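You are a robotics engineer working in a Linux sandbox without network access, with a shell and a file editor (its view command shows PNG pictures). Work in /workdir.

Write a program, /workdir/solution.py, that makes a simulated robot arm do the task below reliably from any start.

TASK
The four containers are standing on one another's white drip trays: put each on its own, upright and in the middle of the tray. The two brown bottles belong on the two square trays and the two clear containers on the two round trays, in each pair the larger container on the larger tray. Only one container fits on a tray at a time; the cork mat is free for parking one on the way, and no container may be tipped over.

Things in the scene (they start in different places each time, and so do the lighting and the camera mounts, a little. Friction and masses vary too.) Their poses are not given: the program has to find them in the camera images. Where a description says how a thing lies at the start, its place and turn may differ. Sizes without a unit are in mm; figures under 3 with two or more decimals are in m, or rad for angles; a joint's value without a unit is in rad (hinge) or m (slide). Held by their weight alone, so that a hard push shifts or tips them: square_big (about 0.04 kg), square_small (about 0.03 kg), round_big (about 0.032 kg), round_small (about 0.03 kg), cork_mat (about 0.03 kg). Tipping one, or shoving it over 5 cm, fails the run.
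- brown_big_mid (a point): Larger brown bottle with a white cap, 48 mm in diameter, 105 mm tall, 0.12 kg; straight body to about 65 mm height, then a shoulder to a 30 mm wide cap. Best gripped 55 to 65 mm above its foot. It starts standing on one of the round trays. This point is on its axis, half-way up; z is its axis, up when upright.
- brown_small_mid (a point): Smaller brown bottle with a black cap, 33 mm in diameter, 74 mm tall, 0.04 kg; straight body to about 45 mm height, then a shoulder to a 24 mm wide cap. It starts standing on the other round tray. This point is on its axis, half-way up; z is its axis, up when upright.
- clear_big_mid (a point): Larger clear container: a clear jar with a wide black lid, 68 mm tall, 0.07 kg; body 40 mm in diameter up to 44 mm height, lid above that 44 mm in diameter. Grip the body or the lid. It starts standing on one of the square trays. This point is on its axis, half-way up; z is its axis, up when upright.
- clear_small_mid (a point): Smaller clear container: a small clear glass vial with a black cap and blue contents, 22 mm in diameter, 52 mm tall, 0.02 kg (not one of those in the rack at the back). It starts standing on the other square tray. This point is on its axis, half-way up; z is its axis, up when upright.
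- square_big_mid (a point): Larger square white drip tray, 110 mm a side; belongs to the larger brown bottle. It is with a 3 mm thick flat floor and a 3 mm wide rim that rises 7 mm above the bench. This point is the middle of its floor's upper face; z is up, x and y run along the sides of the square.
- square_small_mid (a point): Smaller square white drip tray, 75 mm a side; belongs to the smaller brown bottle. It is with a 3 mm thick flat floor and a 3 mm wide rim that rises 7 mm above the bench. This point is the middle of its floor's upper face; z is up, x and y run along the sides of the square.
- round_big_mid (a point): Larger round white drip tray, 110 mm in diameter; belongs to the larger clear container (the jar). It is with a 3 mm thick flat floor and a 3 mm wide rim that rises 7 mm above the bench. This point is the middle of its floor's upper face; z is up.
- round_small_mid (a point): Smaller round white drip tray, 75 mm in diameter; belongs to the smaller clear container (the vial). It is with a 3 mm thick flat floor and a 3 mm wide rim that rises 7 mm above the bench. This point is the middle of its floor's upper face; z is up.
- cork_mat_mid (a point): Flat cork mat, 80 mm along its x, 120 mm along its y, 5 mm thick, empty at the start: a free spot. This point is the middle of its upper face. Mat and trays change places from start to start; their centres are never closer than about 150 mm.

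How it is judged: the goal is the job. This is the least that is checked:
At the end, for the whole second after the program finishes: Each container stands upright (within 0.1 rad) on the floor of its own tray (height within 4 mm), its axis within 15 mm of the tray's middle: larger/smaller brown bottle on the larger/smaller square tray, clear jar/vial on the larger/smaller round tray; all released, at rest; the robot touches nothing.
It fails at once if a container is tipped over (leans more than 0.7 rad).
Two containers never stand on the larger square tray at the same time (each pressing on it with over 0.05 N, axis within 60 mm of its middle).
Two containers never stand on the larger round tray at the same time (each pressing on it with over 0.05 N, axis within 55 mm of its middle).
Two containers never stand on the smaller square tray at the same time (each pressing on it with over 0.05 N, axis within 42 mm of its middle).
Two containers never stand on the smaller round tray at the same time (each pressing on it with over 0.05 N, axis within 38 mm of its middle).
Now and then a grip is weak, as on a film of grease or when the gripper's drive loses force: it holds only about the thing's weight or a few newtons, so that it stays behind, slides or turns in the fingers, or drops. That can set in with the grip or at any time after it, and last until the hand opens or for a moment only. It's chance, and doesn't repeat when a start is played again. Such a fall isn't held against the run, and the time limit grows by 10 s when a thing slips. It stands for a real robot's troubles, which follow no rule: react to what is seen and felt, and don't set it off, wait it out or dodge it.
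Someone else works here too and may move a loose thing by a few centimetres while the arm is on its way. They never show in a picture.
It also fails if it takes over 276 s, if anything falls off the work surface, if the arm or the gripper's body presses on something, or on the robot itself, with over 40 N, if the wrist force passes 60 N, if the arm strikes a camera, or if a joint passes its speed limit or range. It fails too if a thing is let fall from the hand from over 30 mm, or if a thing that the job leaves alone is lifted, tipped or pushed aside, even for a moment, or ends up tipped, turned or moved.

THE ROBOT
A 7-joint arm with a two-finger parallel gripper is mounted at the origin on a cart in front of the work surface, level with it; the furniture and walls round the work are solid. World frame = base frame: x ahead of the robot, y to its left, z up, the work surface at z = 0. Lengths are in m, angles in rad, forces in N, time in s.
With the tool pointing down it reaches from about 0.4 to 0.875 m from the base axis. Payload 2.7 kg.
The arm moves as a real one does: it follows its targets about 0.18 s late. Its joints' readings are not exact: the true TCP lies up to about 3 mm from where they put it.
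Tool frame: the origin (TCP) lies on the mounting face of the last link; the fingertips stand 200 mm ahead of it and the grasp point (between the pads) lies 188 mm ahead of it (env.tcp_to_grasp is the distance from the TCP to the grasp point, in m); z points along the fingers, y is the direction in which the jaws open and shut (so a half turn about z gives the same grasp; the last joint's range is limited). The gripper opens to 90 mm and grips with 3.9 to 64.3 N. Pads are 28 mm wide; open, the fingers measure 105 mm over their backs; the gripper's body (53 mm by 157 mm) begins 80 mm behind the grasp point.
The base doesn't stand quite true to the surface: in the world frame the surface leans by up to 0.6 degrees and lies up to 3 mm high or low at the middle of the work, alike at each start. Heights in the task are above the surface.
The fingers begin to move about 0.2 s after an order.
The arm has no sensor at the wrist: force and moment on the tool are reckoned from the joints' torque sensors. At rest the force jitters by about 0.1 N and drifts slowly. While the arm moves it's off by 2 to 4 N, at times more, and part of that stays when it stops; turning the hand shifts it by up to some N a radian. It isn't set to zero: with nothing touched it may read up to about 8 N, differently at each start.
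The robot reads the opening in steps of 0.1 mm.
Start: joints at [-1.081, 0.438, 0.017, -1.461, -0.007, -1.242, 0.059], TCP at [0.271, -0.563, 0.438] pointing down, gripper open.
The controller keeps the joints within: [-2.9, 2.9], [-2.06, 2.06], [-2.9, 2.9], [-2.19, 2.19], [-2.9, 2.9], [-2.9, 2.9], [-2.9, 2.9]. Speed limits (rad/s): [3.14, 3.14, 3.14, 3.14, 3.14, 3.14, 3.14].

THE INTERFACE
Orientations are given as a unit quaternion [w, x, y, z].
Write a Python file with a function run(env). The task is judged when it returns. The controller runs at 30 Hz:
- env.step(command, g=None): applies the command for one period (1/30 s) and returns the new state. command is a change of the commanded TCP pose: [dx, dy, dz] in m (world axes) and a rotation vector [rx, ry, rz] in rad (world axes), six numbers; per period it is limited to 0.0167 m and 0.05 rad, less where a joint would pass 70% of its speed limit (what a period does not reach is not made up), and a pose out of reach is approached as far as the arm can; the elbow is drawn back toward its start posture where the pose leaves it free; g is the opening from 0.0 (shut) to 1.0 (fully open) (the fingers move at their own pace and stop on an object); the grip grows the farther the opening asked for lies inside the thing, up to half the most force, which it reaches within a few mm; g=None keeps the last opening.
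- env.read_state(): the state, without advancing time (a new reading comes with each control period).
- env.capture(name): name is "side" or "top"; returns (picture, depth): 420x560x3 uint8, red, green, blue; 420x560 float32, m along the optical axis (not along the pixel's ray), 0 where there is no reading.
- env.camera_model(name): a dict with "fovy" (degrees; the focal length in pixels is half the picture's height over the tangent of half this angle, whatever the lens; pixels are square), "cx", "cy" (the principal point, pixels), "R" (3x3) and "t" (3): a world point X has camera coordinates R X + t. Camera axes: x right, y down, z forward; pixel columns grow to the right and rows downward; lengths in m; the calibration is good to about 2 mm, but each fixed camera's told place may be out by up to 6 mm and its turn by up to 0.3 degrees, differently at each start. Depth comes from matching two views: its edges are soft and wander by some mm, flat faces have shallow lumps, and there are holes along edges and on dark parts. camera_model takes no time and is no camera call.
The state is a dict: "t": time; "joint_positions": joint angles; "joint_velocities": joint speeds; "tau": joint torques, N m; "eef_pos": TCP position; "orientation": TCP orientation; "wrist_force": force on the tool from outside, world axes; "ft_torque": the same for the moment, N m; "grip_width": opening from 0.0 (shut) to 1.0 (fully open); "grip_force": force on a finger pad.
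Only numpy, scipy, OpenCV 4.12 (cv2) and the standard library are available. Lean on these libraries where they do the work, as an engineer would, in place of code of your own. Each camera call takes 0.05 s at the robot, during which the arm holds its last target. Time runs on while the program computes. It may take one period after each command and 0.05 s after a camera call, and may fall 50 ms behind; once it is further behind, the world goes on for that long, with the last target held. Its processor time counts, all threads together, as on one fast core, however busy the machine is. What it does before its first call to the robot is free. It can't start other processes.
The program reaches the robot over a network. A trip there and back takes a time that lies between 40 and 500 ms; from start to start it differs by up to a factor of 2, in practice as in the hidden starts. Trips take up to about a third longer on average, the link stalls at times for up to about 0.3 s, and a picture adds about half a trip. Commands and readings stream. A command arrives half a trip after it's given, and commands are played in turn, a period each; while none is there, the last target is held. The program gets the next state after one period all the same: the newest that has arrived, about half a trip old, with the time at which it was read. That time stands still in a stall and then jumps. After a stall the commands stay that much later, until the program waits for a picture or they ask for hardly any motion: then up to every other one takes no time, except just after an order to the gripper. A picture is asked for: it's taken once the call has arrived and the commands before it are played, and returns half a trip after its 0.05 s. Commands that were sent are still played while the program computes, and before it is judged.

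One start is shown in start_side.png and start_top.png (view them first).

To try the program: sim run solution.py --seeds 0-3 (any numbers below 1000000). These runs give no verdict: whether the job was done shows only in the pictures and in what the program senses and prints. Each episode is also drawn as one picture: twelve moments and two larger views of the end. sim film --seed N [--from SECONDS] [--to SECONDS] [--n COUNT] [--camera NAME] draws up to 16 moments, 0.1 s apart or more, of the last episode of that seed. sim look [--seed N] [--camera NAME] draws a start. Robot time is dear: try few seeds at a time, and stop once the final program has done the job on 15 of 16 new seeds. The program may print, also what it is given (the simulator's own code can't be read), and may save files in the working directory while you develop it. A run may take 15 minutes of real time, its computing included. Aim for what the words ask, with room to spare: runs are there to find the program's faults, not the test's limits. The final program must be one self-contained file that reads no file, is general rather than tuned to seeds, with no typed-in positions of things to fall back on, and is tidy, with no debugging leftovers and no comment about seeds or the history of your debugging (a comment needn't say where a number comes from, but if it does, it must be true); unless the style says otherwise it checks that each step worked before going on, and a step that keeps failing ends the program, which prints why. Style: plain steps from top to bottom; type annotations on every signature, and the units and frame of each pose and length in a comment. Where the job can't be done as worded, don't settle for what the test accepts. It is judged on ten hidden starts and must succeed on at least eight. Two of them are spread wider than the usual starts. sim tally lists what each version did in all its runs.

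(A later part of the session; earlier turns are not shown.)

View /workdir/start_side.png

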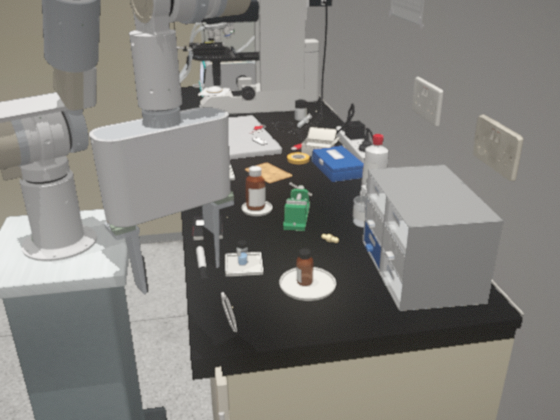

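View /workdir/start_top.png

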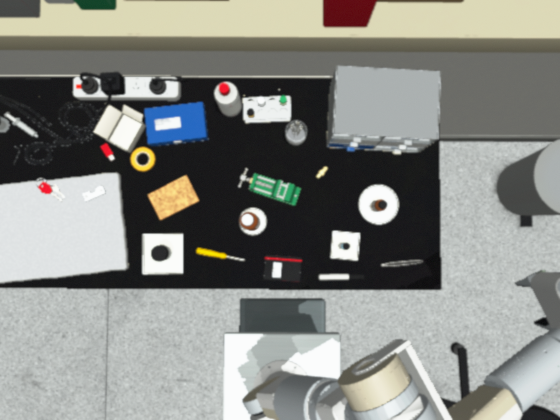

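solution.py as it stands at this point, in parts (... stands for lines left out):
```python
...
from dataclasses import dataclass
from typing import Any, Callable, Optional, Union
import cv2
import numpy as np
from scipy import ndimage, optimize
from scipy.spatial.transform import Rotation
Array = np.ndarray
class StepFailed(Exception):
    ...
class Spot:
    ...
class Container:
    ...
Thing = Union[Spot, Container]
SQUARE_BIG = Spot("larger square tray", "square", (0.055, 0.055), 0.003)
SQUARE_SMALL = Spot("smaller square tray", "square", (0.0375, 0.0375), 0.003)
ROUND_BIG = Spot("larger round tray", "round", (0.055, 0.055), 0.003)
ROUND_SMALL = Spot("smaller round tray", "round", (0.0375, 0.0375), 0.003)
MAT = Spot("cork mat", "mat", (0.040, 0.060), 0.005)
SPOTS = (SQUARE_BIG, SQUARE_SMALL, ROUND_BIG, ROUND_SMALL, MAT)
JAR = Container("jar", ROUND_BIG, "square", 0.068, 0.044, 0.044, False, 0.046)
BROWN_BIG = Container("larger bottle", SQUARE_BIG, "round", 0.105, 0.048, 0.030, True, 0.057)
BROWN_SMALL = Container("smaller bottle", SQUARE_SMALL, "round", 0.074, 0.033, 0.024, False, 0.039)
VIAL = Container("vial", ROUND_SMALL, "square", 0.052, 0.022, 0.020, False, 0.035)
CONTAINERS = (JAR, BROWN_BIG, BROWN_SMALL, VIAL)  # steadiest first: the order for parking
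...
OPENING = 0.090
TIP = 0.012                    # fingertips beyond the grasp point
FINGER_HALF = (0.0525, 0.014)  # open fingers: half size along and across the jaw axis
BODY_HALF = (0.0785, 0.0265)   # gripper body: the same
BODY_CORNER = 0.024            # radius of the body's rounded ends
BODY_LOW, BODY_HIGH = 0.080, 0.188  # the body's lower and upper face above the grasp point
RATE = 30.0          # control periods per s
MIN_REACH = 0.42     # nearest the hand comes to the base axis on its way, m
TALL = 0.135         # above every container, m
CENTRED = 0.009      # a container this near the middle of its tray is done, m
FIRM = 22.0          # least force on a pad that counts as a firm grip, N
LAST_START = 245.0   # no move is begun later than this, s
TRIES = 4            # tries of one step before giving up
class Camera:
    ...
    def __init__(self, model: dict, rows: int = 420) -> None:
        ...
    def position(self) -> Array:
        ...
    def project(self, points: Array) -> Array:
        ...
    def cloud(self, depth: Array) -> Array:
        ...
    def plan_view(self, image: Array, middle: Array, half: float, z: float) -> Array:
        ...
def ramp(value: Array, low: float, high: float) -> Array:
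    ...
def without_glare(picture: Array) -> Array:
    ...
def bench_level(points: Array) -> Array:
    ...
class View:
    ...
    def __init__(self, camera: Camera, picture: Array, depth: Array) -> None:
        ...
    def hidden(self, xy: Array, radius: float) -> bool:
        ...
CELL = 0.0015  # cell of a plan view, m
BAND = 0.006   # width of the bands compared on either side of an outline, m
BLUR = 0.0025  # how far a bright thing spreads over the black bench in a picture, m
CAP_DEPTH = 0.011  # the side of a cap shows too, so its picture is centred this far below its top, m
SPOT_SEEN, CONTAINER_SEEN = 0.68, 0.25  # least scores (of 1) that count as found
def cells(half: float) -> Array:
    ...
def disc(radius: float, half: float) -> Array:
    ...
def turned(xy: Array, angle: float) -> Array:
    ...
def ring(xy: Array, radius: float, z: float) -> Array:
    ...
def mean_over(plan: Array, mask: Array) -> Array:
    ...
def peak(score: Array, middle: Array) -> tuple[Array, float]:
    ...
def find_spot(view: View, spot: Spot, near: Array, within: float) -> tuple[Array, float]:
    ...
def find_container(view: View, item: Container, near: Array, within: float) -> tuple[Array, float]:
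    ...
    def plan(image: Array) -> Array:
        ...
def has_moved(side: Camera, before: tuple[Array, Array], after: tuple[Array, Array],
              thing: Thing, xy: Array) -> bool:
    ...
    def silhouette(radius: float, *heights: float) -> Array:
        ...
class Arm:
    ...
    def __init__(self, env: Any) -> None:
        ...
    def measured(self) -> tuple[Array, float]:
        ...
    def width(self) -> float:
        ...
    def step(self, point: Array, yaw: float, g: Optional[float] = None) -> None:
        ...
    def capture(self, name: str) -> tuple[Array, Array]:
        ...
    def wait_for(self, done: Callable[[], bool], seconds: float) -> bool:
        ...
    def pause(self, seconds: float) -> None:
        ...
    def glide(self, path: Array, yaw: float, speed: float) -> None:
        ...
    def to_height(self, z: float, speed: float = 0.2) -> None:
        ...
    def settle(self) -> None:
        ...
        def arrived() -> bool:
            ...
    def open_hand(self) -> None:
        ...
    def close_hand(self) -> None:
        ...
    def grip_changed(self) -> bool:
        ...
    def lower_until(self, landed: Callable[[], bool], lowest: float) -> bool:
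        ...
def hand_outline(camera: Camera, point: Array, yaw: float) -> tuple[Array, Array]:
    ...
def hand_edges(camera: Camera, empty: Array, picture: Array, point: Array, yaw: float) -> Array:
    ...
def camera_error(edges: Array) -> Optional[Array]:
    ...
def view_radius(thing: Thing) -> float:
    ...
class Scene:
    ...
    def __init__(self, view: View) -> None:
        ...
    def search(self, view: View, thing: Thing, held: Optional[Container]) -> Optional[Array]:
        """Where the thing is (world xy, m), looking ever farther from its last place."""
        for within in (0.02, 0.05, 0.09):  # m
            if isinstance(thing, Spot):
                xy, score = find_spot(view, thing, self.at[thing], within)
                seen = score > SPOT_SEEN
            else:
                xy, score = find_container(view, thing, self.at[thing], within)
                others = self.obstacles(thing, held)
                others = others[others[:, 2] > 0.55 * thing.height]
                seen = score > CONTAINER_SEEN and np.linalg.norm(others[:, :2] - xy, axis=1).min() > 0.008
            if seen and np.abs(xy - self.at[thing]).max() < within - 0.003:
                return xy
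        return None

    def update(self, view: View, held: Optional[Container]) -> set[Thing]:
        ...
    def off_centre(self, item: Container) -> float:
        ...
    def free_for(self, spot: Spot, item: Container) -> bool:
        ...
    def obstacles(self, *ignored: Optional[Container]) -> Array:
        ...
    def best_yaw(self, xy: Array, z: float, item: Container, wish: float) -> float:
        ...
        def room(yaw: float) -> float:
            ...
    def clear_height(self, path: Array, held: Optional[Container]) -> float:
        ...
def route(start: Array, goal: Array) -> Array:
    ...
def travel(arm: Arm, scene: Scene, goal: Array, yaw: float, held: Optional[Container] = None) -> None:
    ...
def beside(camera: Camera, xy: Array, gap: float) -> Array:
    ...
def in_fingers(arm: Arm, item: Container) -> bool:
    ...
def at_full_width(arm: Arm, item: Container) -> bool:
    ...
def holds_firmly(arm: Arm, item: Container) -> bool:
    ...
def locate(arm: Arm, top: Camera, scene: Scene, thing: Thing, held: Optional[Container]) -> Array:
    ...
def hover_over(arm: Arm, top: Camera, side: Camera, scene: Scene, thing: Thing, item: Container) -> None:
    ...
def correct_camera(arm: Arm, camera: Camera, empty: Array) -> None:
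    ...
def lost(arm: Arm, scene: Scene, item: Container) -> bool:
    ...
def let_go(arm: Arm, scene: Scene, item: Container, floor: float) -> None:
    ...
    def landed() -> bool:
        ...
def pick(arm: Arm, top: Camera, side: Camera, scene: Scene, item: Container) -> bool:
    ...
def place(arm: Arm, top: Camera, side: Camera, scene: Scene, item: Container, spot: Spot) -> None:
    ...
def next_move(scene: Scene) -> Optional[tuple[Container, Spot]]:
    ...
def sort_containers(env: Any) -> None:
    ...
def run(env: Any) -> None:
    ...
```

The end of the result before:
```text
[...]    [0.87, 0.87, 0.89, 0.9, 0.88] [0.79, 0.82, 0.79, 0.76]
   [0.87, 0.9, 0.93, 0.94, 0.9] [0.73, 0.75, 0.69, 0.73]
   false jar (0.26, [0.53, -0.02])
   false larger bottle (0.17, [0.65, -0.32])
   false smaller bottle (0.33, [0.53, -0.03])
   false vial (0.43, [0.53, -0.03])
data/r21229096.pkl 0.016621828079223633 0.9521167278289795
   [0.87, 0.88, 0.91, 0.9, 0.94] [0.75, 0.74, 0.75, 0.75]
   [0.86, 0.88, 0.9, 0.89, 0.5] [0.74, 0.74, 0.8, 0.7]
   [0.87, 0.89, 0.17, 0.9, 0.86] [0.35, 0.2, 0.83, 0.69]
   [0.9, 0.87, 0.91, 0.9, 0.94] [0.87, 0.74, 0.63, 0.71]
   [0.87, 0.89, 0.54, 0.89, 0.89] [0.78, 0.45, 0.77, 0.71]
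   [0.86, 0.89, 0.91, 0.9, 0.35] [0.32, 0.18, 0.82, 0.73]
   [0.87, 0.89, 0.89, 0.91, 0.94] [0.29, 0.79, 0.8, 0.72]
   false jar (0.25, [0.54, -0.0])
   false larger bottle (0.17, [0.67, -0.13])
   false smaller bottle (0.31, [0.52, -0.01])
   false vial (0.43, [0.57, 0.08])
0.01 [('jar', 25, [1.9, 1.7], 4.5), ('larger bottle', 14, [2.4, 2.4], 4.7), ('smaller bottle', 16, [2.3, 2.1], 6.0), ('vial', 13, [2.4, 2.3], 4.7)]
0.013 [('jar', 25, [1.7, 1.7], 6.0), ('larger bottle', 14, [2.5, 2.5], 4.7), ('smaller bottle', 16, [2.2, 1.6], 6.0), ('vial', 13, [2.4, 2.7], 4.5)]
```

```bash
cd /workdir; sed -i 's/0.68, 0.25/0.68, 0.28/; s/0.55 \* thing.height/0.4 * thing.height/' solution.py; cat solution.py | sed -n 1,420p
```

```bash
cd /workdir; sed -n '421,$p' solution.py; awk 'length>115' solution.py
```

```text
"""Put each of four containers in the middle of its own drip tray.

Lengths are in m, angles in rad, forces in N, times in s. Positions are in the
world frame (x ahead, y left, z up, bench at z = 0) unless a comment says otherwise.
The hand always points down. Its pose is the grasp point (world, m) and a yaw:
the angle of the jaw axis from world x, about world z (rad).
"""
from dataclasses import dataclass
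from typing import Any, Callable, Optional, Union

import cv2
import numpy as np
from scipy import ndimage, optimize
from scipy.spatial.transform import Rotation

Array = np.ndarray


class StepFailed(Exception):
    """A step did not work, and trying again will not help."""


# ---------------------------------------------------------------- the things

@dataclass(frozen=True)
class Spot:
    """A tray or the mat."""
    name: str
    shape: str                 # "square", "round" or "mat"
    half: tuple[float, float]  # half sizes along its own x and y, m
    floor: float               # height of its floor above the bench, m


@dataclass(frozen=True)
class Container:
    name: str
    home: Spot          # the tray it belongs on
    starts_on: str      # shape of the tray it starts on
    height: float       # m
    width: float        # diameter where it is gripped, m
    cap: float          # diameter of its cap, m
    white_cap: bool
    grip: float         # height of the grasp point above its foot, m


Thing = Union[Spot, Container]

SQUARE_BIG = Spot("larger square tray", "square", (0.055, 0.055), 0.003)
SQUARE_SMALL = Spot("smaller square tray", "square", (0.0375, 0.0375), 0.003)
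ROUND_BIG = Spot("larger round tray", "round", (0.055, 0.055), 0.003)
ROUND_SMALL = Spot("smaller round tray", "round", (0.0375, 0.0375), 0.003)
MAT = Spot("cork mat", "mat", (0.040, 0.060), 0.005)
SPOTS = (SQUARE_BIG, SQUARE_SMALL, ROUND_BIG, ROUND_SMALL, MAT)

JAR = Container("jar", ROUND_BIG, "square", 0.068, 0.044, 0.044, False, 0.046)
BROWN_BIG = Container("larger bottle", SQUARE_BIG, "round", 0.105, 0.048, 0.030, True, 0.057)
BROWN_SMALL = Container("smaller bottle", SQUARE_SMALL, "round", 0.074, 0.033, 0.024, False, 0.039)
VIAL = Container("vial", ROUND_SMALL, "square", 0.052, 0.022, 0.020, False, 0.035)
CONTAINERS = (JAR, BROWN_BIG, BROWN_SMALL, VIAL)  # steadiest first: the order for parking

# The hand, m.
OPENING = 0.090
TIP = 0.012                    # fingertips beyond the grasp point
FINGER_HALF = (0.0525, 0.014)  # open fingers: half size along and across the jaw axis
BODY_HALF = (0.0785, 0.0265)   # gripper body: the same
BODY_CORNER = 0.024            # radius of the body's rounded ends
BODY_LOW, BODY_HIGH = 0.080, 0.188  # the body's lower and upper face above the grasp point

RATE = 30.0          # control periods per s
MIN_REACH = 0.42     # nearest the hand comes to the base axis on its way, m
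TALL = 0.135         # above every container, m
CENTRED = 0.009      # a container this near the middle of its tray is done, m
FIRM = 22.0          # least force on a pad that counts as a firm grip, N
LAST_START = 245.0   # no move is begun later than this, s
TRIES = 4            # tries of one step before giving up


# ---------------------------------------------------------------- the camera

class Camera:
    """Pinhole model: a world point X has the camera coordinates R X + t (m)."""

    def __init__(self, model: dict, rows: int = 420) -> None:
        focal = rows / 2 / np.tan(np.radians(model["fovy"]) / 2)  # pixels
        self.K = np.array([[focal, 0, model["cx"]], [0, focal, model["cy"]], [0, 0, 1]])
        self.R = np.array(model["R"], float)
        self.t = np.array(model["t"], float)

    def position(self) -> Array:
        """The camera's centre (world, m)."""
        return -self.R.T @ self.t

    def project(self, points: Array) -> Array:
        """World points (..., 3; m) to pixels (..., 2; column, row)."""
        seen = (points @ self.R.T + self.t) @ self.K.T
        return seen[..., :2] / seen[..., 2:]

    def cloud(self, depth: Array) -> Array:
        """The world point (m) of each pixel; holes take the nearest reading."""
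        nearest = ndimage.distance_transform_edt(depth <= 0, return_distances=False, return_indices=True)
        depth = cv2.medianBlur(depth[tuple(nearest)], 3)
        row, column = np.indices(depth.shape)
        rays = np.dstack([column, row, np.ones_like(row)]) @ np.linalg.inv(self.K).T
        return (rays * depth[..., None] - self.t) @ self.R

    def plan_view(self, image: Array, middle: Array, half: float, z: float) -> Array:
        """The image drawn on the level plane at height z (world, m), in cells of CELL.

        It reaches `half` (m) from `middle` (world xy, m); rows run along x, columns along y.
        """
        n = round(half / CELL)
        corner = np.r_[middle - n * CELL, z]
        cell_to_pixel = self.K @ np.c_[self.R[:, 1] * CELL, self.R[:, 0] * CELL, self.R @ corner + self.t]
        return cv2.warpPerspective(image, cell_to_pixel, (2 * n + 1, 2 * n + 1),
                                   flags=cv2.INTER_LINEAR | cv2.WARP_INVERSE_MAP)


def ramp(value: Array, low: float, high: float) -> Array:
    """0 up to `low`, 1 from `high` on."""
    return np.clip((value - low) / (high - low), 0, 1).astype(np.float32)


def without_glare(picture: Array) -> Array:
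    """The picture less the veil of stray light that shows on the black bench."""
    most, least = picture.max(axis=2), picture.min(axis=2)
    bench = cv2.erode(((most < 105) & (most - least < 25)).astype(np.float32), np.ones((7, 7)))
    light = (picture.astype(np.float32) / 255) ** 2.2
    stack = cv2.resize(np.dstack([light * bench[..., None], bench]), None, fx=0.25, fy=0.25,
                       interpolation=cv2.INTER_AREA)
    stack = cv2.GaussianBlur(stack, (0, 0), 1.5) + 0.05 * cv2.GaussianBlur(stack, (0, 0), 6)
    veil = cv2.resize(stack[..., :3] / (stack[..., 3:] + 1e-4), picture.shape[1::-1])
    return (255 * np.clip(light - np.clip(veil - 0.008, 0, None), 0, 1) ** (1 / 2.2)).astype(np.uint8)


def bench_level(points: Array) -> Array:
    """The z (world, m) of the bench, as the depth shows it, under each of the points (..., 3)."""
    sample = points[::4, ::4].reshape(-1, 3)
    sample = sample[(sample[:, 0] > 0.3) & (np.abs(sample[:, 1]) < 0.45)]
    model, plane = np.c_[sample[:, :2], np.ones(len(sample))], np.zeros(3)
    for limit in (0.020, 0.012, 0.008, 0.006):
        on_bench = np.abs(sample[:, 2] - model @ plane) < limit
        plane = np.linalg.lstsq(model[on_bench], sample[on_bench, 2], rcond=None)[0]
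    return points[..., :2] @ plane[:2] + plane[2]


class View:
    """One picture from the top camera, with maps (0 to 1) of the colours that matter."""

    def __init__(self, camera: Camera, picture: Array, depth: Array) -> None:
        self.camera = camera
        self.points = camera.cloud(depth)  # world xy and height above the bench, m
        self.points[..., 2] -= bench_level(self.points)
        self.height = self.points[..., 2].astype(np.float32)
        red, green, blue = cv2.split(picture.astype(np.float32))
        most, least = cv2.max(red, cv2.max(green, blue)), cv2.min(red, cv2.min(green, blue))
        self.white = ramp(least - (most - least), 50, 110)
        self.black = 1 - ramp(most, 55, 115)
        self.brown = ramp(red - blue, 25, 60)

    def hidden(self, xy: Array, radius: float) -> bool:
        """Whether the arm covers some of the disc of `radius` (m) at `xy` (world, m)."""
        height = self.camera.plan_view(self.height, xy, radius, 0.02)
        return bool(np.mean(height[disc(radius, radius) > 0] > 0.21) > 0.02)


# ---------------------------------------------------------------- finding things

CELL = 0.0015  # cell of a plan view, m
BAND = 0.006   # width of the bands compared on either side of an outline, m
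BLUR = 0.0025  # how far a bright thing spreads over the black bench in a picture, m
CAP_DEPTH = 0.011  # the side of a cap shows too, so its picture is centred this far below its top, m
SPOT_SEEN, CONTAINER_SEEN = 0.68, 0.28  # least scores (of 1) that count as found


def cells(half: float) -> Array:
    """The xy offsets (n, n, 2; m) of the cells of a plan view reaching `half` (m)."""
    n = round(half / CELL)
    return np.moveaxis(np.mgrid[-n:n + 1, -n:n + 1], 0, -1) * CELL


def disc(radius: float, half: float) -> Array:
    """A disc of `radius` (m) in a plan view reaching `half` (m)."""
    return (np.linalg.norm(cells(half), axis=-1) <= radius).astype(np.float32)


def turned(xy: Array, angle: float) -> Array:
    """Plane vectors (..., 2) turned about z by `angle` (rad)."""
    return xy @ np.array([[np.cos(angle), np.sin(angle)], [-np.sin(angle), np.cos(angle)]])


def ring(xy: Array, radius: float, z: float) -> Array:
    """Points (n, 3; world, m) on a level circle."""
    angles = np.linspace(0, 2 * np.pi, 16, endpoint=False)
    return np.c_[xy + radius * np.c_[np.cos(angles), np.sin(angles)], np.full(len(angles), z)]


def mean_over(plan: Array, mask: Array) -> Array:
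    """The mean of a plan view under the mask, for each place of the mask's middle."""
    return cv2.matchTemplate(plan, (mask / mask.sum()).astype(np.float32), cv2.TM_CCORR)


def peak(score: Array, middle: Array) -> tuple[Array, float]:
    """Place (world xy, m) and value of the best score in a plan view round `middle`."""
    best = np.unravel_index(np.argmax(cv2.GaussianBlur(score, (0, 0), 1.2)), score.shape)
    return middle + (np.array(best) - score.shape[0] // 2) * CELL, float(score[best])


def find_spot(view: View, spot: Spot, near: Array, within: float) -> tuple[Array, float]:
    """Middle (world xy, m) and score of the spot's outline, `within` (m) of `near`."""
    half = float(np.hypot(*spot.half)) + BLUR + BAND
    colour, uncovered = (view.camera.plan_view(image, near, within + half, 0.005) for image in
                         (view.brown if spot is MAT else view.white, 1 - ramp(view.height, 0.025, 0.04)))
    offsets = cells(half)
    scores = []
    for degrees in range(0, {"round": 1, "square": 90, "mat": 180}[spot.shape], 4):
        if spot.shape == "round":
            outside = np.linalg.norm(offsets, axis=-1) - spot.half[0]
        else:
            outside = np.max(np.abs(turned(offsets, np.radians(degrees))) - spot.half, axis=-1)
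        inner, outer = (outside <= 0) & (outside > -BAND), (outside > BLUR) & (outside < BLUR + BAND)
        kernel = (inner / inner.sum() - outer / outer.sum()).astype(np.float32)
        contrast = cv2.matchTemplate((colour - 0.5) * uncovered, kernel, cv2.TM_CCORR)
        scores.append(contrast / np.maximum(mean_over(uncovered, inner | outer), 0.75))
    return peak(np.max(scores, axis=0), near)


def find_container(view: View, item: Container, near: Array, within: float) -> tuple[Array, float]:
    """Axis (world xy, m) and score of the upright container, `within` (m) of `near`.

    Depth tells that something of its height and size stands there; the cap's colour
    tells exactly where.
    """
    radius, half = item.cap / 2, item.width / 2 + 0.022

    def plan(image: Array) -> Array:
        return view.camera.plan_view(image, near, within + half, item.height - CAP_DEPTH)

    cap = disc(radius, half)
    round_cap = disc(radius + 0.004, half) - cap
    surroundings = disc(half, half) - disc(half - 0.008, half)
    cap_colour = plan(view.white if item.white_cap else view.black)
    colour = mean_over(cap_colour, cap) - mean_over(cap_colour, round_cap)
    height = plan(view.height)
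    raised = ramp(height / item.height, 0.35, 0.7)
    at_top = raised * (1 - ramp(height - item.height, 0.012, 0.025))
    shape = mean_over(at_top, cap) - mean_over(raised, surroundings)
    return peak(shape * (1 + colour) / 2, near)


def has_moved(side: Camera, before: tuple[Array, Array], after: tuple[Array, Array],
              thing: Thing, xy: Array) -> bool:
    """Whether two side pictures (colour, depth) differ where the thing stood (world xy, m)."""
    def silhouette(radius: float, *heights: float) -> Array:
        """The pixels covered by an upright cylinder at xy (m)."""
        pixels = side.project(np.vstack([ring(xy, radius, z) for z in heights])).round().astype(np.int32)
        return cv2.fillConvexPoly(np.zeros(before[1].shape, np.uint8), cv2.convexHull(pixels), 1) > 0

    if isinstance(thing, Spot):
        changed = (before[0].max(axis=2) > 65) != (after[0].max(axis=2) > 65)
        around, itself = silhouette(max(thing.half) + 0.02, 0.005), silhouette(min(thing.half), 0.005)
        return bool(changed[around].sum() > 0.15 * itself.sum())
    read = silhouette(thing.width / 2, 0.01, 0.8 * thing.height) & (before[1] > 0) & (after[1] > 0)
    return bool(np.sum(np.abs(before[1] - after[1])[read] > 0.014) > 0.33 * read.sum())


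# ---------------------------------------------------------------- the arm

class Arm:
    """Moves the downward-pointing hand and keeps track of the pose it was sent to."""

    def __init__(self, env: Any) -> None:
        self.env = env
        self.state = env.read_state()
        self.point, self.yaw = self.measured()  # commanded: world, m; rad
        self.gripped_width = 0.0                # opening when the fingers last closed, m
        self.last_held = self.point[:2]         # where the fingers last had something: world xy, m

    def measured(self) -> tuple[Array, float]:
        """Grasp point (world, m) and yaw (rad) from the newest state."""
        tool = Rotation.from_quat(self.state["orientation"], scalar_first=True)
        jaw = tool.apply([0, -1, 0])
        return (self.state["eef_pos"] + tool.apply([0, 0, self.env.tcp_to_grasp]),
                float(np.arctan2(jaw[1], jaw[0])))

    def width(self) -> float:
        """Opening of the fingers, m."""
        return self.state["grip_width"] * OPENING

    def step(self, point: Array, yaw: float, g: Optional[float] = None) -> None:
        """Command the pose (world, m; rad) for one period."""
        self.state = self.env.step(np.r_[point - self.point, 0, 0, yaw - self.yaw], g)
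        self.point, self.yaw = np.array(point, float), yaw
        if 0.012 < self.width() < 0.055:
            self.last_held = self.measured()[0][:2]

    def capture(self, name: str) -> tuple[Array, Array]:
        """A picture and its depth (m), taken once the commands so far are played."""
        picture, depth = self.env.capture(name)
        self.state = self.env.read_state()
        return without_glare(picture), depth

    def wait_for(self, done: Callable[[], bool], seconds: float) -> bool:
        """Hold the pose until `done` or for `seconds`; returns whether it came true."""
        for _ in range(round(seconds * RATE)):
            self.step(self.point, self.yaw)
            if done():
                return True
        return False

    def pause(self, seconds: float) -> None:
        self.wait_for(lambda: False, seconds)

    def glide(self, path: Array, yaw: float, speed: float) -> None:
        """Follow the path (n, 3; world, m) and turn to `yaw`, easing in and out (m/s at most)."""
        path = np.vstack([self.point, path])
        along = np.r_[0, np.cumsum(np.linalg.norm(np.diff(path, axis=0), axis=1))]
        first_yaw = self.yaw
        seconds = max(np.pi / 2 * along[-1] / speed, 1.4 * abs(yaw - first_yaw), 2.2 * np.sqrt(along[-1]))
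        for share in (1 - np.cos(np.linspace(0, np.pi, int(seconds * RATE) + 2)[1:])) / 2:
            point = np.array([np.interp(share * along[-1], along, axis) for axis in path.T])
            self.step(point, first_yaw + share * (yaw - first_yaw))

    def to_height(self, z: float, speed: float = 0.2) -> None:
        """Move the grasp point straight up or down to z (world, m)."""
        self.glide(np.r_[self.point[:2], z], self.yaw, speed)

    def settle(self) -> None:
        """Wait until the hand is where it was sent, and make up what it fell short of."""
        def arrived() -> bool:
            point, yaw = self.measured()
            return np.linalg.norm(point - self.point) < 0.003 and abs(yaw - self.yaw) < 0.03

        for _ in range(TRIES):
            if self.wait_for(arrived, 2.0):
                return
            goal, yaw = self.point, self.yaw
            self.point, self.yaw = self.measured()
            self.glide(goal, yaw, 0.03)
        raise StepFailed(f"the hand does not reach {self.point.round(3)}")

    def open_hand(self) -> None:
        self.step(self.point, self.yaw, 1.0)
        if not self.wait_for(lambda: self.width() > OPENING - 0.004, 4.0):
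            raise StepFailed("the hand does not open")

    def close_hand(self) -> None:
        self.step(self.point, self.yaw, 0.0)
        self.wait_for(lambda: self.state["grip_force"] > 3 or self.width() < 0.003, 3.0)
        self.pause(0.25)
        self.gripped_width = self.width()

    def grip_changed(self) -> bool:
        """Whether the fingers have moved or slackened since they closed."""
        return abs(self.width() - self.gripped_width) > 0.00035 or self.state["grip_force"] < FIRM

    def lower_until(self, landed: Callable[[], bool], lowest: float) -> bool:
        """Lower the hand until `landed`, at most to `lowest` (world z, m); returns `landed`.

        The command never runs more than `lead` ahead of the last reading, so that is
        all it can press into something, however late the readings are.
        """
        lead, speed = 0.003, 0.01  # m; m/s at most
        for _ in range(round(30 * RATE)):
            z = self.measured()[0][2]
            if landed() or z < lowest + 0.001:
                break
            target = max(self.point[2] - speed / RATE, z - lead, lowest)
            self.step(np.r_[self.point[:2], min(target, self.point[2])], self.yaw)
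        return landed()


# ---------------------------------------------------------------- hand-eye correction

def hand_outline(camera: Camera, point: Array, yaw: float) -> tuple[Array, Array]:
    """Pixels and outward normals where the upper face of the gripper's body is its outline."""
    angles = np.linspace(0, 2 * np.pi, 64, endpoint=False) + np.pi / 64
    outward = np.c_[np.cos(angles), np.sin(angles)]
    rim = BODY_CORNER * outward + np.sign(outward) * (np.array(BODY_HALF) - BODY_CORNER)  # hand frame, m
    rim = np.vstack([rim, rim[0]])
    along = np.r_[0, np.cumsum(np.linalg.norm(np.diff(rim, axis=0), axis=1))]
    rim = np.column_stack([np.interp(np.arange(0, along[-1], 0.002), along, axis) for axis in rim.T])
    upper, lower = (camera.project(point + np.c_[turned(rim, yaw), np.full(len(rim), z)])
                    for z in (BODY_HIGH, BODY_LOW))
    tangent = np.roll(upper, -1, axis=0) - np.roll(upper, 1, axis=0)
    normals = np.c_[-tangent[:, 1], tangent[:, 0]] / np.linalg.norm(tangent, axis=1)[:, None]
    hides_wall = np.sum((lower - upper) * normals, axis=1) < 0.5
    return upper[hides_wall], normals[hides_wall]


def hand_edges(camera: Camera, empty: Array, picture: Array, point: Array, yaw: float) -> Array:
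    """Where the body's edge really shows, wherever the picture without the arm is black.

    One row per edge pixel: pixels it moves outward per m of the hand along world x
    and y, and pixels it lies outside the expected outline.
    """
    pixels, normals = hand_outline(camera, point, yaw)
    steps = np.arange(-9, 9.1, 0.25)  # pixels along the normal
    across = (pixels[:, None] + steps[:, None] * normals[:, None]).astype(np.float32)
    before, after = (cv2.remap(image.max(axis=2).astype(np.float32), across, None, cv2.INTER_LINEAR)
                     for image in (empty, picture))
    top = point + [0, 0, BODY_HIGH]
    per_metre = (camera.project(top + 0.001 * np.eye(3)[:2]) - camera.project(top)) / 0.001
    rows = []
    for normal, background, profile in zip(normals, before, after):
        lit = np.flatnonzero(profile > 70)
        if len(lit) == 0 or not 10 < lit[-1] < len(steps) - 6 or background[lit[-1] - 8:].max() > 70:
            continue
        edge = slice(lit[-1] - 10, lit[-1] + 6)
        fall = np.clip(-np.gradient(profile[edge]), 0, None) ** 2
        if fall.sum() > 0:
            rows.append([*(per_metre @ normal), np.average(steps[edge], weights=fall)])
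    return np.array(rows).reshape(-1, 3)


def camera_error(edges: Array) -> Optional[Array]:
    """How far off (world xy, m) the camera sees the hand; None if the edges do not tell."""
    if len(edges) < 60:
        return None
    model = np.c_[edges[:, :2] / 1000, np.ones(len(edges))]  # x and y in mm, and blur in pixels
    fit = np.zeros(3)
```

```text
    for loss in ("soft_l1", "cauchy"):
        fit = optimize.least_squares(lambda p: model @ p - edges[:, 2], fit, loss=loss, f_scale=0.4).x
    agree = model[np.abs(model @ fit - edges[:, 2]) < 0.8]
    spread = np.linalg.svd(agree, compute_uv=False)
    if len(agree) < max(60, len(edges) / 2) or spread[-1] < 2.0:
        return None
    return fit[:2] / 1000


# ---------------------------------------------------------------- what is where

def view_radius(thing: Thing) -> float:
    """How far round its middle the thing has to be in view to be found, m."""
    return min(thing.half) if isinstance(thing, Spot) else thing.width / 2 + 0.01


class Scene:
    """The last known places (world xy, m) of the spots and containers, and the clutter."""

    def __init__(self, view: View) -> None:
        self.at: dict[Thing, Array] = {}
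        middle, reach = np.array([0.55, 0.0]), 0.55  # the bench within the arm's reach, m
        for spot in SPOTS:
            self.at[spot], score = find_spot(view, spot, middle, reach)
            if score < SPOT_SEEN:
                raise StepFailed(f"the {spot.name} is not in sight")
        for shape in ("square", "round"):
            pair = [item for item in CONTAINERS if item.starts_on == shape]
            trays = [spot for spot in SPOTS if spot.shape == shape]
            ways = [[find_container(view, item, self.at[tray], 0.04) for item, tray in zip(pair, order)]
                    for order in (trays, trays[::-1])]
            for item, (xy, score) in zip(pair, max(ways, key=lambda way: way[0][1] + way[1][1])):
                if score < CONTAINER_SEEN:
                    raise StepFailed(f"the {item.name} is not on a {shape} tray")
                self.at[item] = xy
        points = view.points.reshape(-1, 3)
        keep = (points[:, 2] > 0.018) & (points[:, 2] < 0.22) & (np.abs(points[:, :2] - middle).max(axis=1) < reach)
        keep &= points[:, 0] > 0.3
        for item in CONTAINERS:
            keep &= np.linalg.norm(points[:, :2] - self.at[item], axis=1) > item.width / 2 + 0.018
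        self.clutter = points[keep]  # world, m

    def search(self, view: View, thing: Thing, held: Optional[Container]) -> Optional[Array]:
        """Where the thing is (world xy, m), looking ever farther from its last place."""
        for within in (0.02, 0.05, 0.09):  # m
            if isinstance(thing, Spot):
                xy, score = find_spot(view, thing, self.at[thing], within)
                seen = score > SPOT_SEEN
            else:
                xy, score = find_container(view, thing, self.at[thing], within)
                others = self.obstacles(thing, held)
                others = others[others[:, 2] > 0.4 * thing.height]
                seen = score > CONTAINER_SEEN and np.linalg.norm(others[:, :2] - xy, axis=1).min() > 0.008
            if seen and np.abs(xy - self.at[thing]).max() < within - 0.003:
                return xy
        return None

    def update(self, view: View, held: Optional[Container]) -> set[Thing]:
        """Find again whatever the arm does not hide; returns the things that were found."""
        found = set()
        for thing in SPOTS + CONTAINERS:
            if thing is held or view.hidden(self.at[thing], view_radius(thing)):
                continue
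            xy = self.search(view, thing, held)
            if xy is not None and not view.hidden(xy, view_radius(thing)):
                if np.linalg.norm(xy - self.at[thing]) > 0.012:
                    print(f"the {thing.name} has shifted by {(1000 * (xy - self.at[thing])).round()} mm")
                self.at[thing] = xy
                found.add(thing)
        return found

    def off_centre(self, item: Container) -> float:
        """Distance of the container's axis from the middle of its own tray, m."""
        return float(np.linalg.norm(self.at[item] - self.at[item.home]))

    def free_for(self, spot: Spot, item: Container) -> bool:
        """Whether no other container stands on the spot."""
        return all(np.linalg.norm(self.at[other] - self.at[spot]) > max(spot.half) + 0.03
                   for other in CONTAINERS if other is not item)

    def obstacles(self, *ignored: Optional[Container]) -> Array:
        """Points (n, 3; world, m) on the clutter and on top of the other containers."""
        tops = [ring(self.at[item], radius, item.height + 0.005) for item in CONTAINERS
                if item not in ignored for radius in (item.width / 2, item.width / 8)]
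        return np.vstack([self.clutter, *tops])

    def best_yaw(self, xy: Array, z: float, item: Container, wish: float) -> float:
        """The yaw nearest `wish` with room for the open hand down to the grasp point (xy, z; world, m)."""
        points = self.obstacles(item)
        points = points[np.linalg.norm(points[:, :2] - xy, axis=1) < 0.13]

        def room(yaw: float) -> float:
            local = np.abs(turned(points[:, :2] - xy, -yaw))
            gaps = [np.linalg.norm(np.clip(local[points[:, 2] > z + low - 0.008] - half, 0, None), axis=1)
                    for half, low in ((FINGER_HALF, -TIP), (BODY_HALF, BODY_LOW))]
            return float(np.concatenate(gaps).min(initial=0.020))

        yaws = np.radians(np.arange(-90, 166, 15))
        yaws = yaws[yaws > np.arctan2(xy[1], xy[0]) - 1.0]  # keeps the last joint within its range
        yaw = max(sorted(yaws, key=lambda yaw: abs(yaw - wish)), key=room)
        if room(yaw) < 0.003:
            raise StepFailed(f"no room for the hand at {xy.round(3)}")
        return float(yaw)

    def clear_height(self, path: Array, held: Optional[Container]) -> float:
        """Height (world z, m) of the grasp point at which the path (n, 2; world, m) is free."""
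        points = self.obstacles(held)
        away = np.min(np.linalg.norm(points[:, None, :2] - path, axis=2), axis=1)
        z = max(TALL + TIP, points[away < 0.075, 2].max(initial=0) + TIP + 0.02)
        if held:
            z = max(z, points[away < held.width / 2 + 0.06, 2].max(initial=0) + held.height + TIP)
        return float(z)


# ---------------------------------------------------------------- the steps

def route(start: Array, goal: Array) -> Array:
    """A straight path (n, 2; world, m), bent outward where it would come too near the base."""
    path = np.linspace(start, goal, 25)
    reach = np.linalg.norm(path, axis=1, keepdims=True)
    return path * np.maximum(1, min(MIN_REACH, reach[0, 0], reach[-1, 0]) / reach)


def travel(arm: Arm, scene: Scene, goal: Array, yaw: float, held: Optional[Container] = None) -> None:
    """Bring the hand over `goal` (world xy, m), above everything on the way."""
    path = route(arm.point[:2], goal)
    z = scene.clear_height(path, held)
    if z > arm.point[2]:
        arm.to_height(z)
    heights = np.linspace(arm.point[2], z, len(path))
    arm.glide(np.c_[path, heights], yaw, 0.3)


def beside(camera: Camera, xy: Array, gap: float) -> Array:
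    """Where (world xy, m) the hand is next to `xy` and `gap` (m) out of the top camera's way."""
    aside = xy[1] - camera.position()[1]
    if aside < -0.18:
        place = xy + [0, -gap - 0.01]
    else:
        place = xy + [0, gap + max(-0.15 * aside, -0.45 * aside)]
    return place * max(1, MIN_REACH / np.linalg.norm(place))


def in_fingers(arm: Arm, item: Container) -> bool:
    """Whether the shut fingers have any part of the container between them."""
    return arm.width() > item.cap - 0.006


def at_full_width(arm: Arm, item: Container) -> bool:
    """Whether the fingers are on the container's widest part."""
    return abs(arm.width() - item.width) < 0.004


def holds_firmly(arm: Arm, item: Container) -> bool:
    return at_full_width(arm, item) and arm.state["grip_force"] > FIRM


def locate(arm: Arm, top: Camera, scene: Scene, thing: Thing, held: Optional[Container]) -> Array:
    """Stop beside the thing and return where it is now (world xy, m)."""
    for attempt in range(TRIES):
        gap = view_radius(thing) + 0.045 + 0.04 * attempt  # m
        travel(arm, scene, beside(top, scene.at[thing], gap), 0.0, held)
        arm.pause(0.2)
        if thing in scene.update(View(top, *arm.capture("top")), held):
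            return scene.at[thing]
    raise StepFailed(f"the {thing.name} is not to be found standing")


def hover_over(arm: Arm, top: Camera, side: Camera, scene: Scene, thing: Thing, item: Container) -> None:
    """Bring the hand just above `item`, or with `item` above a spot.

    There the hand hides the thing from the top camera, so the side camera has to tell
    whether someone moved it meanwhile.
    """
    held = None if thing is item else item
    wish = arm.yaw if held else 0.0
    doubted = np.full(2, np.inf)  # world xy, m
    for _ in range(TRIES):
        xy = locate(arm, top, scene, thing, held)
        before = arm.capture("side")
        travel(arm, scene, xy, scene.best_yaw(xy, item.grip, item, wish), held)
        arm.settle()
        if held and not in_fingers(arm, held):
            return
        arm.to_height(item.grip + 0.07 if held else item.height + TIP + 0.025)
        if np.linalg.norm(xy - doubted) < 0.005 or not has_moved(side, before, arm.capture("side"), thing, xy):
            return
        print(f"the {thing.name} seems to have moved: looking again")
        doubted = xy
    raise StepFailed(f"the {thing.name} does not stay put")


def correct_camera(arm: Arm, camera: Camera, empty: Array) -> None:
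    """Show the hand to the top camera and shift the camera's model until they agree."""
    poses = [(0.47, -0.08, 0.0), (0.44, 0.0, np.pi / 2), (0.47, 0.09, 0.0),  # world x, y (m), yaw
             (0.48, 0.04, np.pi / 2), (0.44, 0.16, 0.0), (0.50, -0.03, 0.0)]
    edges = np.empty((0, 3))
    for count, (x, y, yaw) in enumerate(poses, 1):
        path = route(arm.point[:2], np.array([x, y]))
        arm.glide(np.c_[path, np.linspace(arm.point[2], 0.19, len(path))], yaw, 0.3)
        arm.settle()
        arm.pause(0.3)
        picture, _ = arm.capture("top")
        edges = np.vstack([edges, hand_edges(camera, empty, picture, *arm.measured())])
        error = camera_error(edges) if count >= 3 else None
        if error is not None:
            camera.t = camera.t + camera.R @ np.r_[error, 0]
            print(f"camera corrected by {(1000 * error).round(1)} mm")
            return
    raise StepFailed("the top camera does not see the hand clearly")


def lost(arm: Arm, scene: Scene, item: Container) -> bool:
    """Whether the container has left the fingers; if so, note where and open the hand."""
    if in_fingers(arm, item):
        return False
    print(f"the {item.name} slipped out of the fingers")
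    scene.at[item] = arm.last_held
    arm.open_hand()
    return True


def let_go(arm: Arm, scene: Scene, item: Container, floor: float) -> None:
    """Stand the container on the floor (world z, m) below the hand, open and rise."""
    z = floor + item.grip  # of the grasp point at landing, if the container has not slid
    slid = item.height - item.grip + TIP  # how far it may have slid down in the fingers, m
    if at_full_width(arm, item):
        slid = min(slid, 0.034 if arm.grip_changed() else 0.020)
    free = arm.state["wrist_force"][2]  # N

    def landed() -> bool:
        return arm.state["wrist_force"][2] - free > 5.0 or not in_fingers(arm, item)

    arm.to_height(z + slid + 0.005)
    if not arm.lower_until(landed, z - 0.012):
        print(f"the {item.name} was not felt to land")
    relieved = min(arm.measured()[0][2], arm.point[2] + 0.003)  # world z, m
    arm.step(np.r_[arm.point[:2], relieved], arm.yaw)
    scene.at[item] = arm.point[:2]
    arm.open_hand()
    arm.to_height(TALL + TIP)


def pick(arm: Arm, top: Camera, side: Camera, scene: Scene, item: Container) -> bool:
    """Find the container, grip it and lift it; returns whether it is held firmly."""
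    hover_over(arm, top, side, scene, item, item)
    arm.to_height(item.home.floor + item.grip, 0.15)
    arm.settle()
    for _ in range(TRIES):
        arm.close_hand()
        if holds_firmly(arm, item) or not at_full_width(arm, item):
            break
        print(f"weak grip on the {item.name}: gripping again")
        arm.open_hand()
    if not holds_firmly(arm, item):
        print(f"no good grip on the {item.name}")
        arm.open_hand()
        arm.to_height(TALL + TIP)
        return False
    arm.to_height(TALL + TIP, 0.15)
    arm.settle()
    if lost(arm, scene, item):
        return False
    if arm.grip_changed():
        print(f"the {item.name} is slipping: putting it back")
        let_go(arm, scene, item, item.home.floor)
        return False
    return True


def place(arm: Arm, top: Camera, side: Camera, scene: Scene, item: Container, spot: Spot) -> None:
    """Carry the held container to the middle of the spot and stand it there."""
    hover_over(arm, top, side, scene, spot, item)
    if not lost(arm, scene, item):
        let_go(arm, scene, item, spot.floor)
        print(f"the {item.name} is on the {spot.name}")


def next_move(scene: Scene) -> Optional[tuple[Container, Spot]]:
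    """The container to move next and where to; None when all are done."""
    waiting = [item for item in CONTAINERS if scene.off_centre(item) > CENTRED]
    for item in waiting:
        if scene.free_for(item.home, item):
            return item, item.home
    for item in waiting:
        if scene.free_for(MAT, item):
            return item, MAT
    if waiting:
        raise StepFailed("neither a tray nor the mat is free")
    return None


def sort_containers(env: Any) -> None:
    arm = Arm(env)
    rest, rest_yaw = arm.point[:2], arm.yaw  # out of the top camera's way: world, m; rad
    top, side = Camera(env.camera_model("top")), Camera(env.camera_model("side"))

    # 1. Take a picture of the bench, then correct the top camera's model against the hand.
    picture, depth = arm.capture("top")
    correct_camera(arm, top, picture)

    # 2. Find the trays, the mat and the containers.
    scene = Scene(View(top, picture, depth))

    failures = 0
    while arm.state["t"] < LAST_START:
        move = next_move(scene)
        if move:
            # 3. Move one container to its tray, or to the mat to make room.
            item, spot = move
            if pick(arm, top, side, scene, item):
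                place(arm, top, side, scene, item, spot)
                failures = 0
            else:
                failures += 1
                if failures == TRIES:
                    raise StepFailed(f"the {item.name} cannot be picked up")
        else:
            # 4. Step back and check the whole bench.
            travel(arm, scene, rest, rest_yaw)
            arm.settle()
            found = scene.update(View(top, *arm.capture("top")), None)
            for item in CONTAINERS:
                if not {item, item.home} <= found:
                    raise StepFailed(f"the {item.name} is not seen standing on its tray")
            if next_move(scene) is None:
                print("done; off centre by (mm):",
                      ", ".join(f"{item.name} {1000 * scene.off_centre(item):.1f}" for item in CONTAINERS))
                return
    raise StepFailed("no time left for another move")


def run(env: Any) -> None:
    cv2.setNumThreads(1)
    try:
        sort_containers(env)
    except StepFailed as reason:
        print(f"stopped: {reason}")
        keep = (points[:, 2] > 0.018) & (points[:, 2] < 0.22) & (np.abs(points[:, :2] - middle).max(axis=1) < reach)
```

```bash
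cd /workdir; python3 - <<'E'
s=open('solution.py').read()
def rep(a,b):
    global s
    assert a in s,a
    s=s.replace(a,b)
rep("""        self.pause(0.25)
        self.gripped""","""        steady = self.state["t"] + 0.25  # s
        self.wait_for(lambda: self.state["t"] > steady, 2.0)
        self.gripped""")
rep("LAST_START = 245.0","LAST_START = 240.0")
rep("""        points = view.points.reshape(-1, 3)
        keep = (points[:, 2] > 0.018) & (points[:, 2] < 0.22) & (np.abs(points[:, :2] - middle).max(axis=1) < reach)
        keep &= points[:, 0] > 0.3
""","""        points = view.points.reshape(-1, 3)
        keep = (points[:, 2] > 0.018) & (points[:, 2] < ARM_HEIGHT)
        keep &= (points[:, 0] > 0.3) & (np.abs(points[:, :2] - middle).max(axis=1) < reach)
""")
rep("> 0.21) > 0.02","> ARM_HEIGHT) > 0.02")
rep("CENTRED = 0.009 ","ARM_HEIGHT = 0.21    # what a picture shows higher above the bench than this is the arm, m\nCENTRED = 0.009 ")
open('solution.py','w').write(s)
E
python3 - <<'E'
import pickle,glob,numpy as np,solution as S
for f in sorted(glob.glob('data/r2*.pkl')):
    d=pickle.load(open(f,'rb'));L=d['log'];Q=np.array([l[2]['joint_positions'] for l in L]);P=np.array([l[2]['eef_pos'] for l in L]);lo=P[:,2]<.26
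    T=d['shots'][0];sc=S.Scene(S.View(S.Camera(d['top']),S.without_glare(T[1][0]),T[1][1].astype('f')))
    print(f,'r',np.hypot(*P[lo,:2].T).min().round(3),'q4',Q[:,3].min().round(2),'q7',Q[:,6].min().round(2),Q[:,6].max().round(2),[int(round(np.degrees(sc.best_yaw(sc.at[p],.035,min(S.CONTAINERS,key=lambda c:np.linalg.norm(sc.at[c]-sc.at[p])),0.)))) for p in S.SPOTS])
E
```

```text
data/r20221857.pkl r 0.444 q4 -2.11 q7 0.0 2.44 [-30, 0, 0, 0, -60]
data/r20557364.pkl r 0.416 q4 -2.16 q7 -0.02 2.22 [-30, 0, 0, 0, 0]
data/r20563609.pkl r 0.449 q4 -2.1 q7 0.03 2.31 [0, 0, 0, 0, 0]
data/r20570982.pkl r 0.425 q4 -2.14 q7 -0.03 2.28 [0, 0, 0, 0, 0]
data/r20625746.pkl r 0.452 q4 -2.08 q7 0.02 2.29 [0, 0, 0, 0, 0]
data/r20676855.pkl r 0.435 q4 -2.12 q7 0.01 2.25 [0, 0, -15, 0, 0]
data/r20720094.pkl r 0.463 q4 -2.06 q7 -0.01 2.17 [0, 15, 0, 0, 0]
data/r20734341.pkl r 0.465 q4 -2.06 q7 0.02 2.43 [-15, 30, 0, 0, 0]
data/r21000476.pkl r 0.431 q4 -2.14 q7 0.06 2.18 [0, 0, 135, 15, 0]
data/r21200701.pkl r 0.429 q4 -2.13 q7 0.01 2.42 [0, 0, 0, 0, 0]
data/r21209318.pkl r 0.432 q4 -2.13 q7 0.04 2.45 [0, 0, 135, 15, 0]
data/r21218724.pkl r 0.463 q4 -2.06 q7 -0.01 2.17 [0, 15, 0, 0, 0]
data/r21229096.pkl r 0.442 q4 -2.11 q7 -0.03 2.59 [0, 0, -15, 0, 0]
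data/r21370803.pkl r 0.451 q4 -2.09 q7 0.03 2.37 [0, -15, 0, 15, 0]
data/r21392385.pkl r 0.446 q4 -2.11 q7 0.02 2.33 [0, 0, 0, 0, 0]
data/r21636047.pkl r 0.439 q4 -2.11 q7 0.06 2.4 [0, 0, 0, 0, 0]
```

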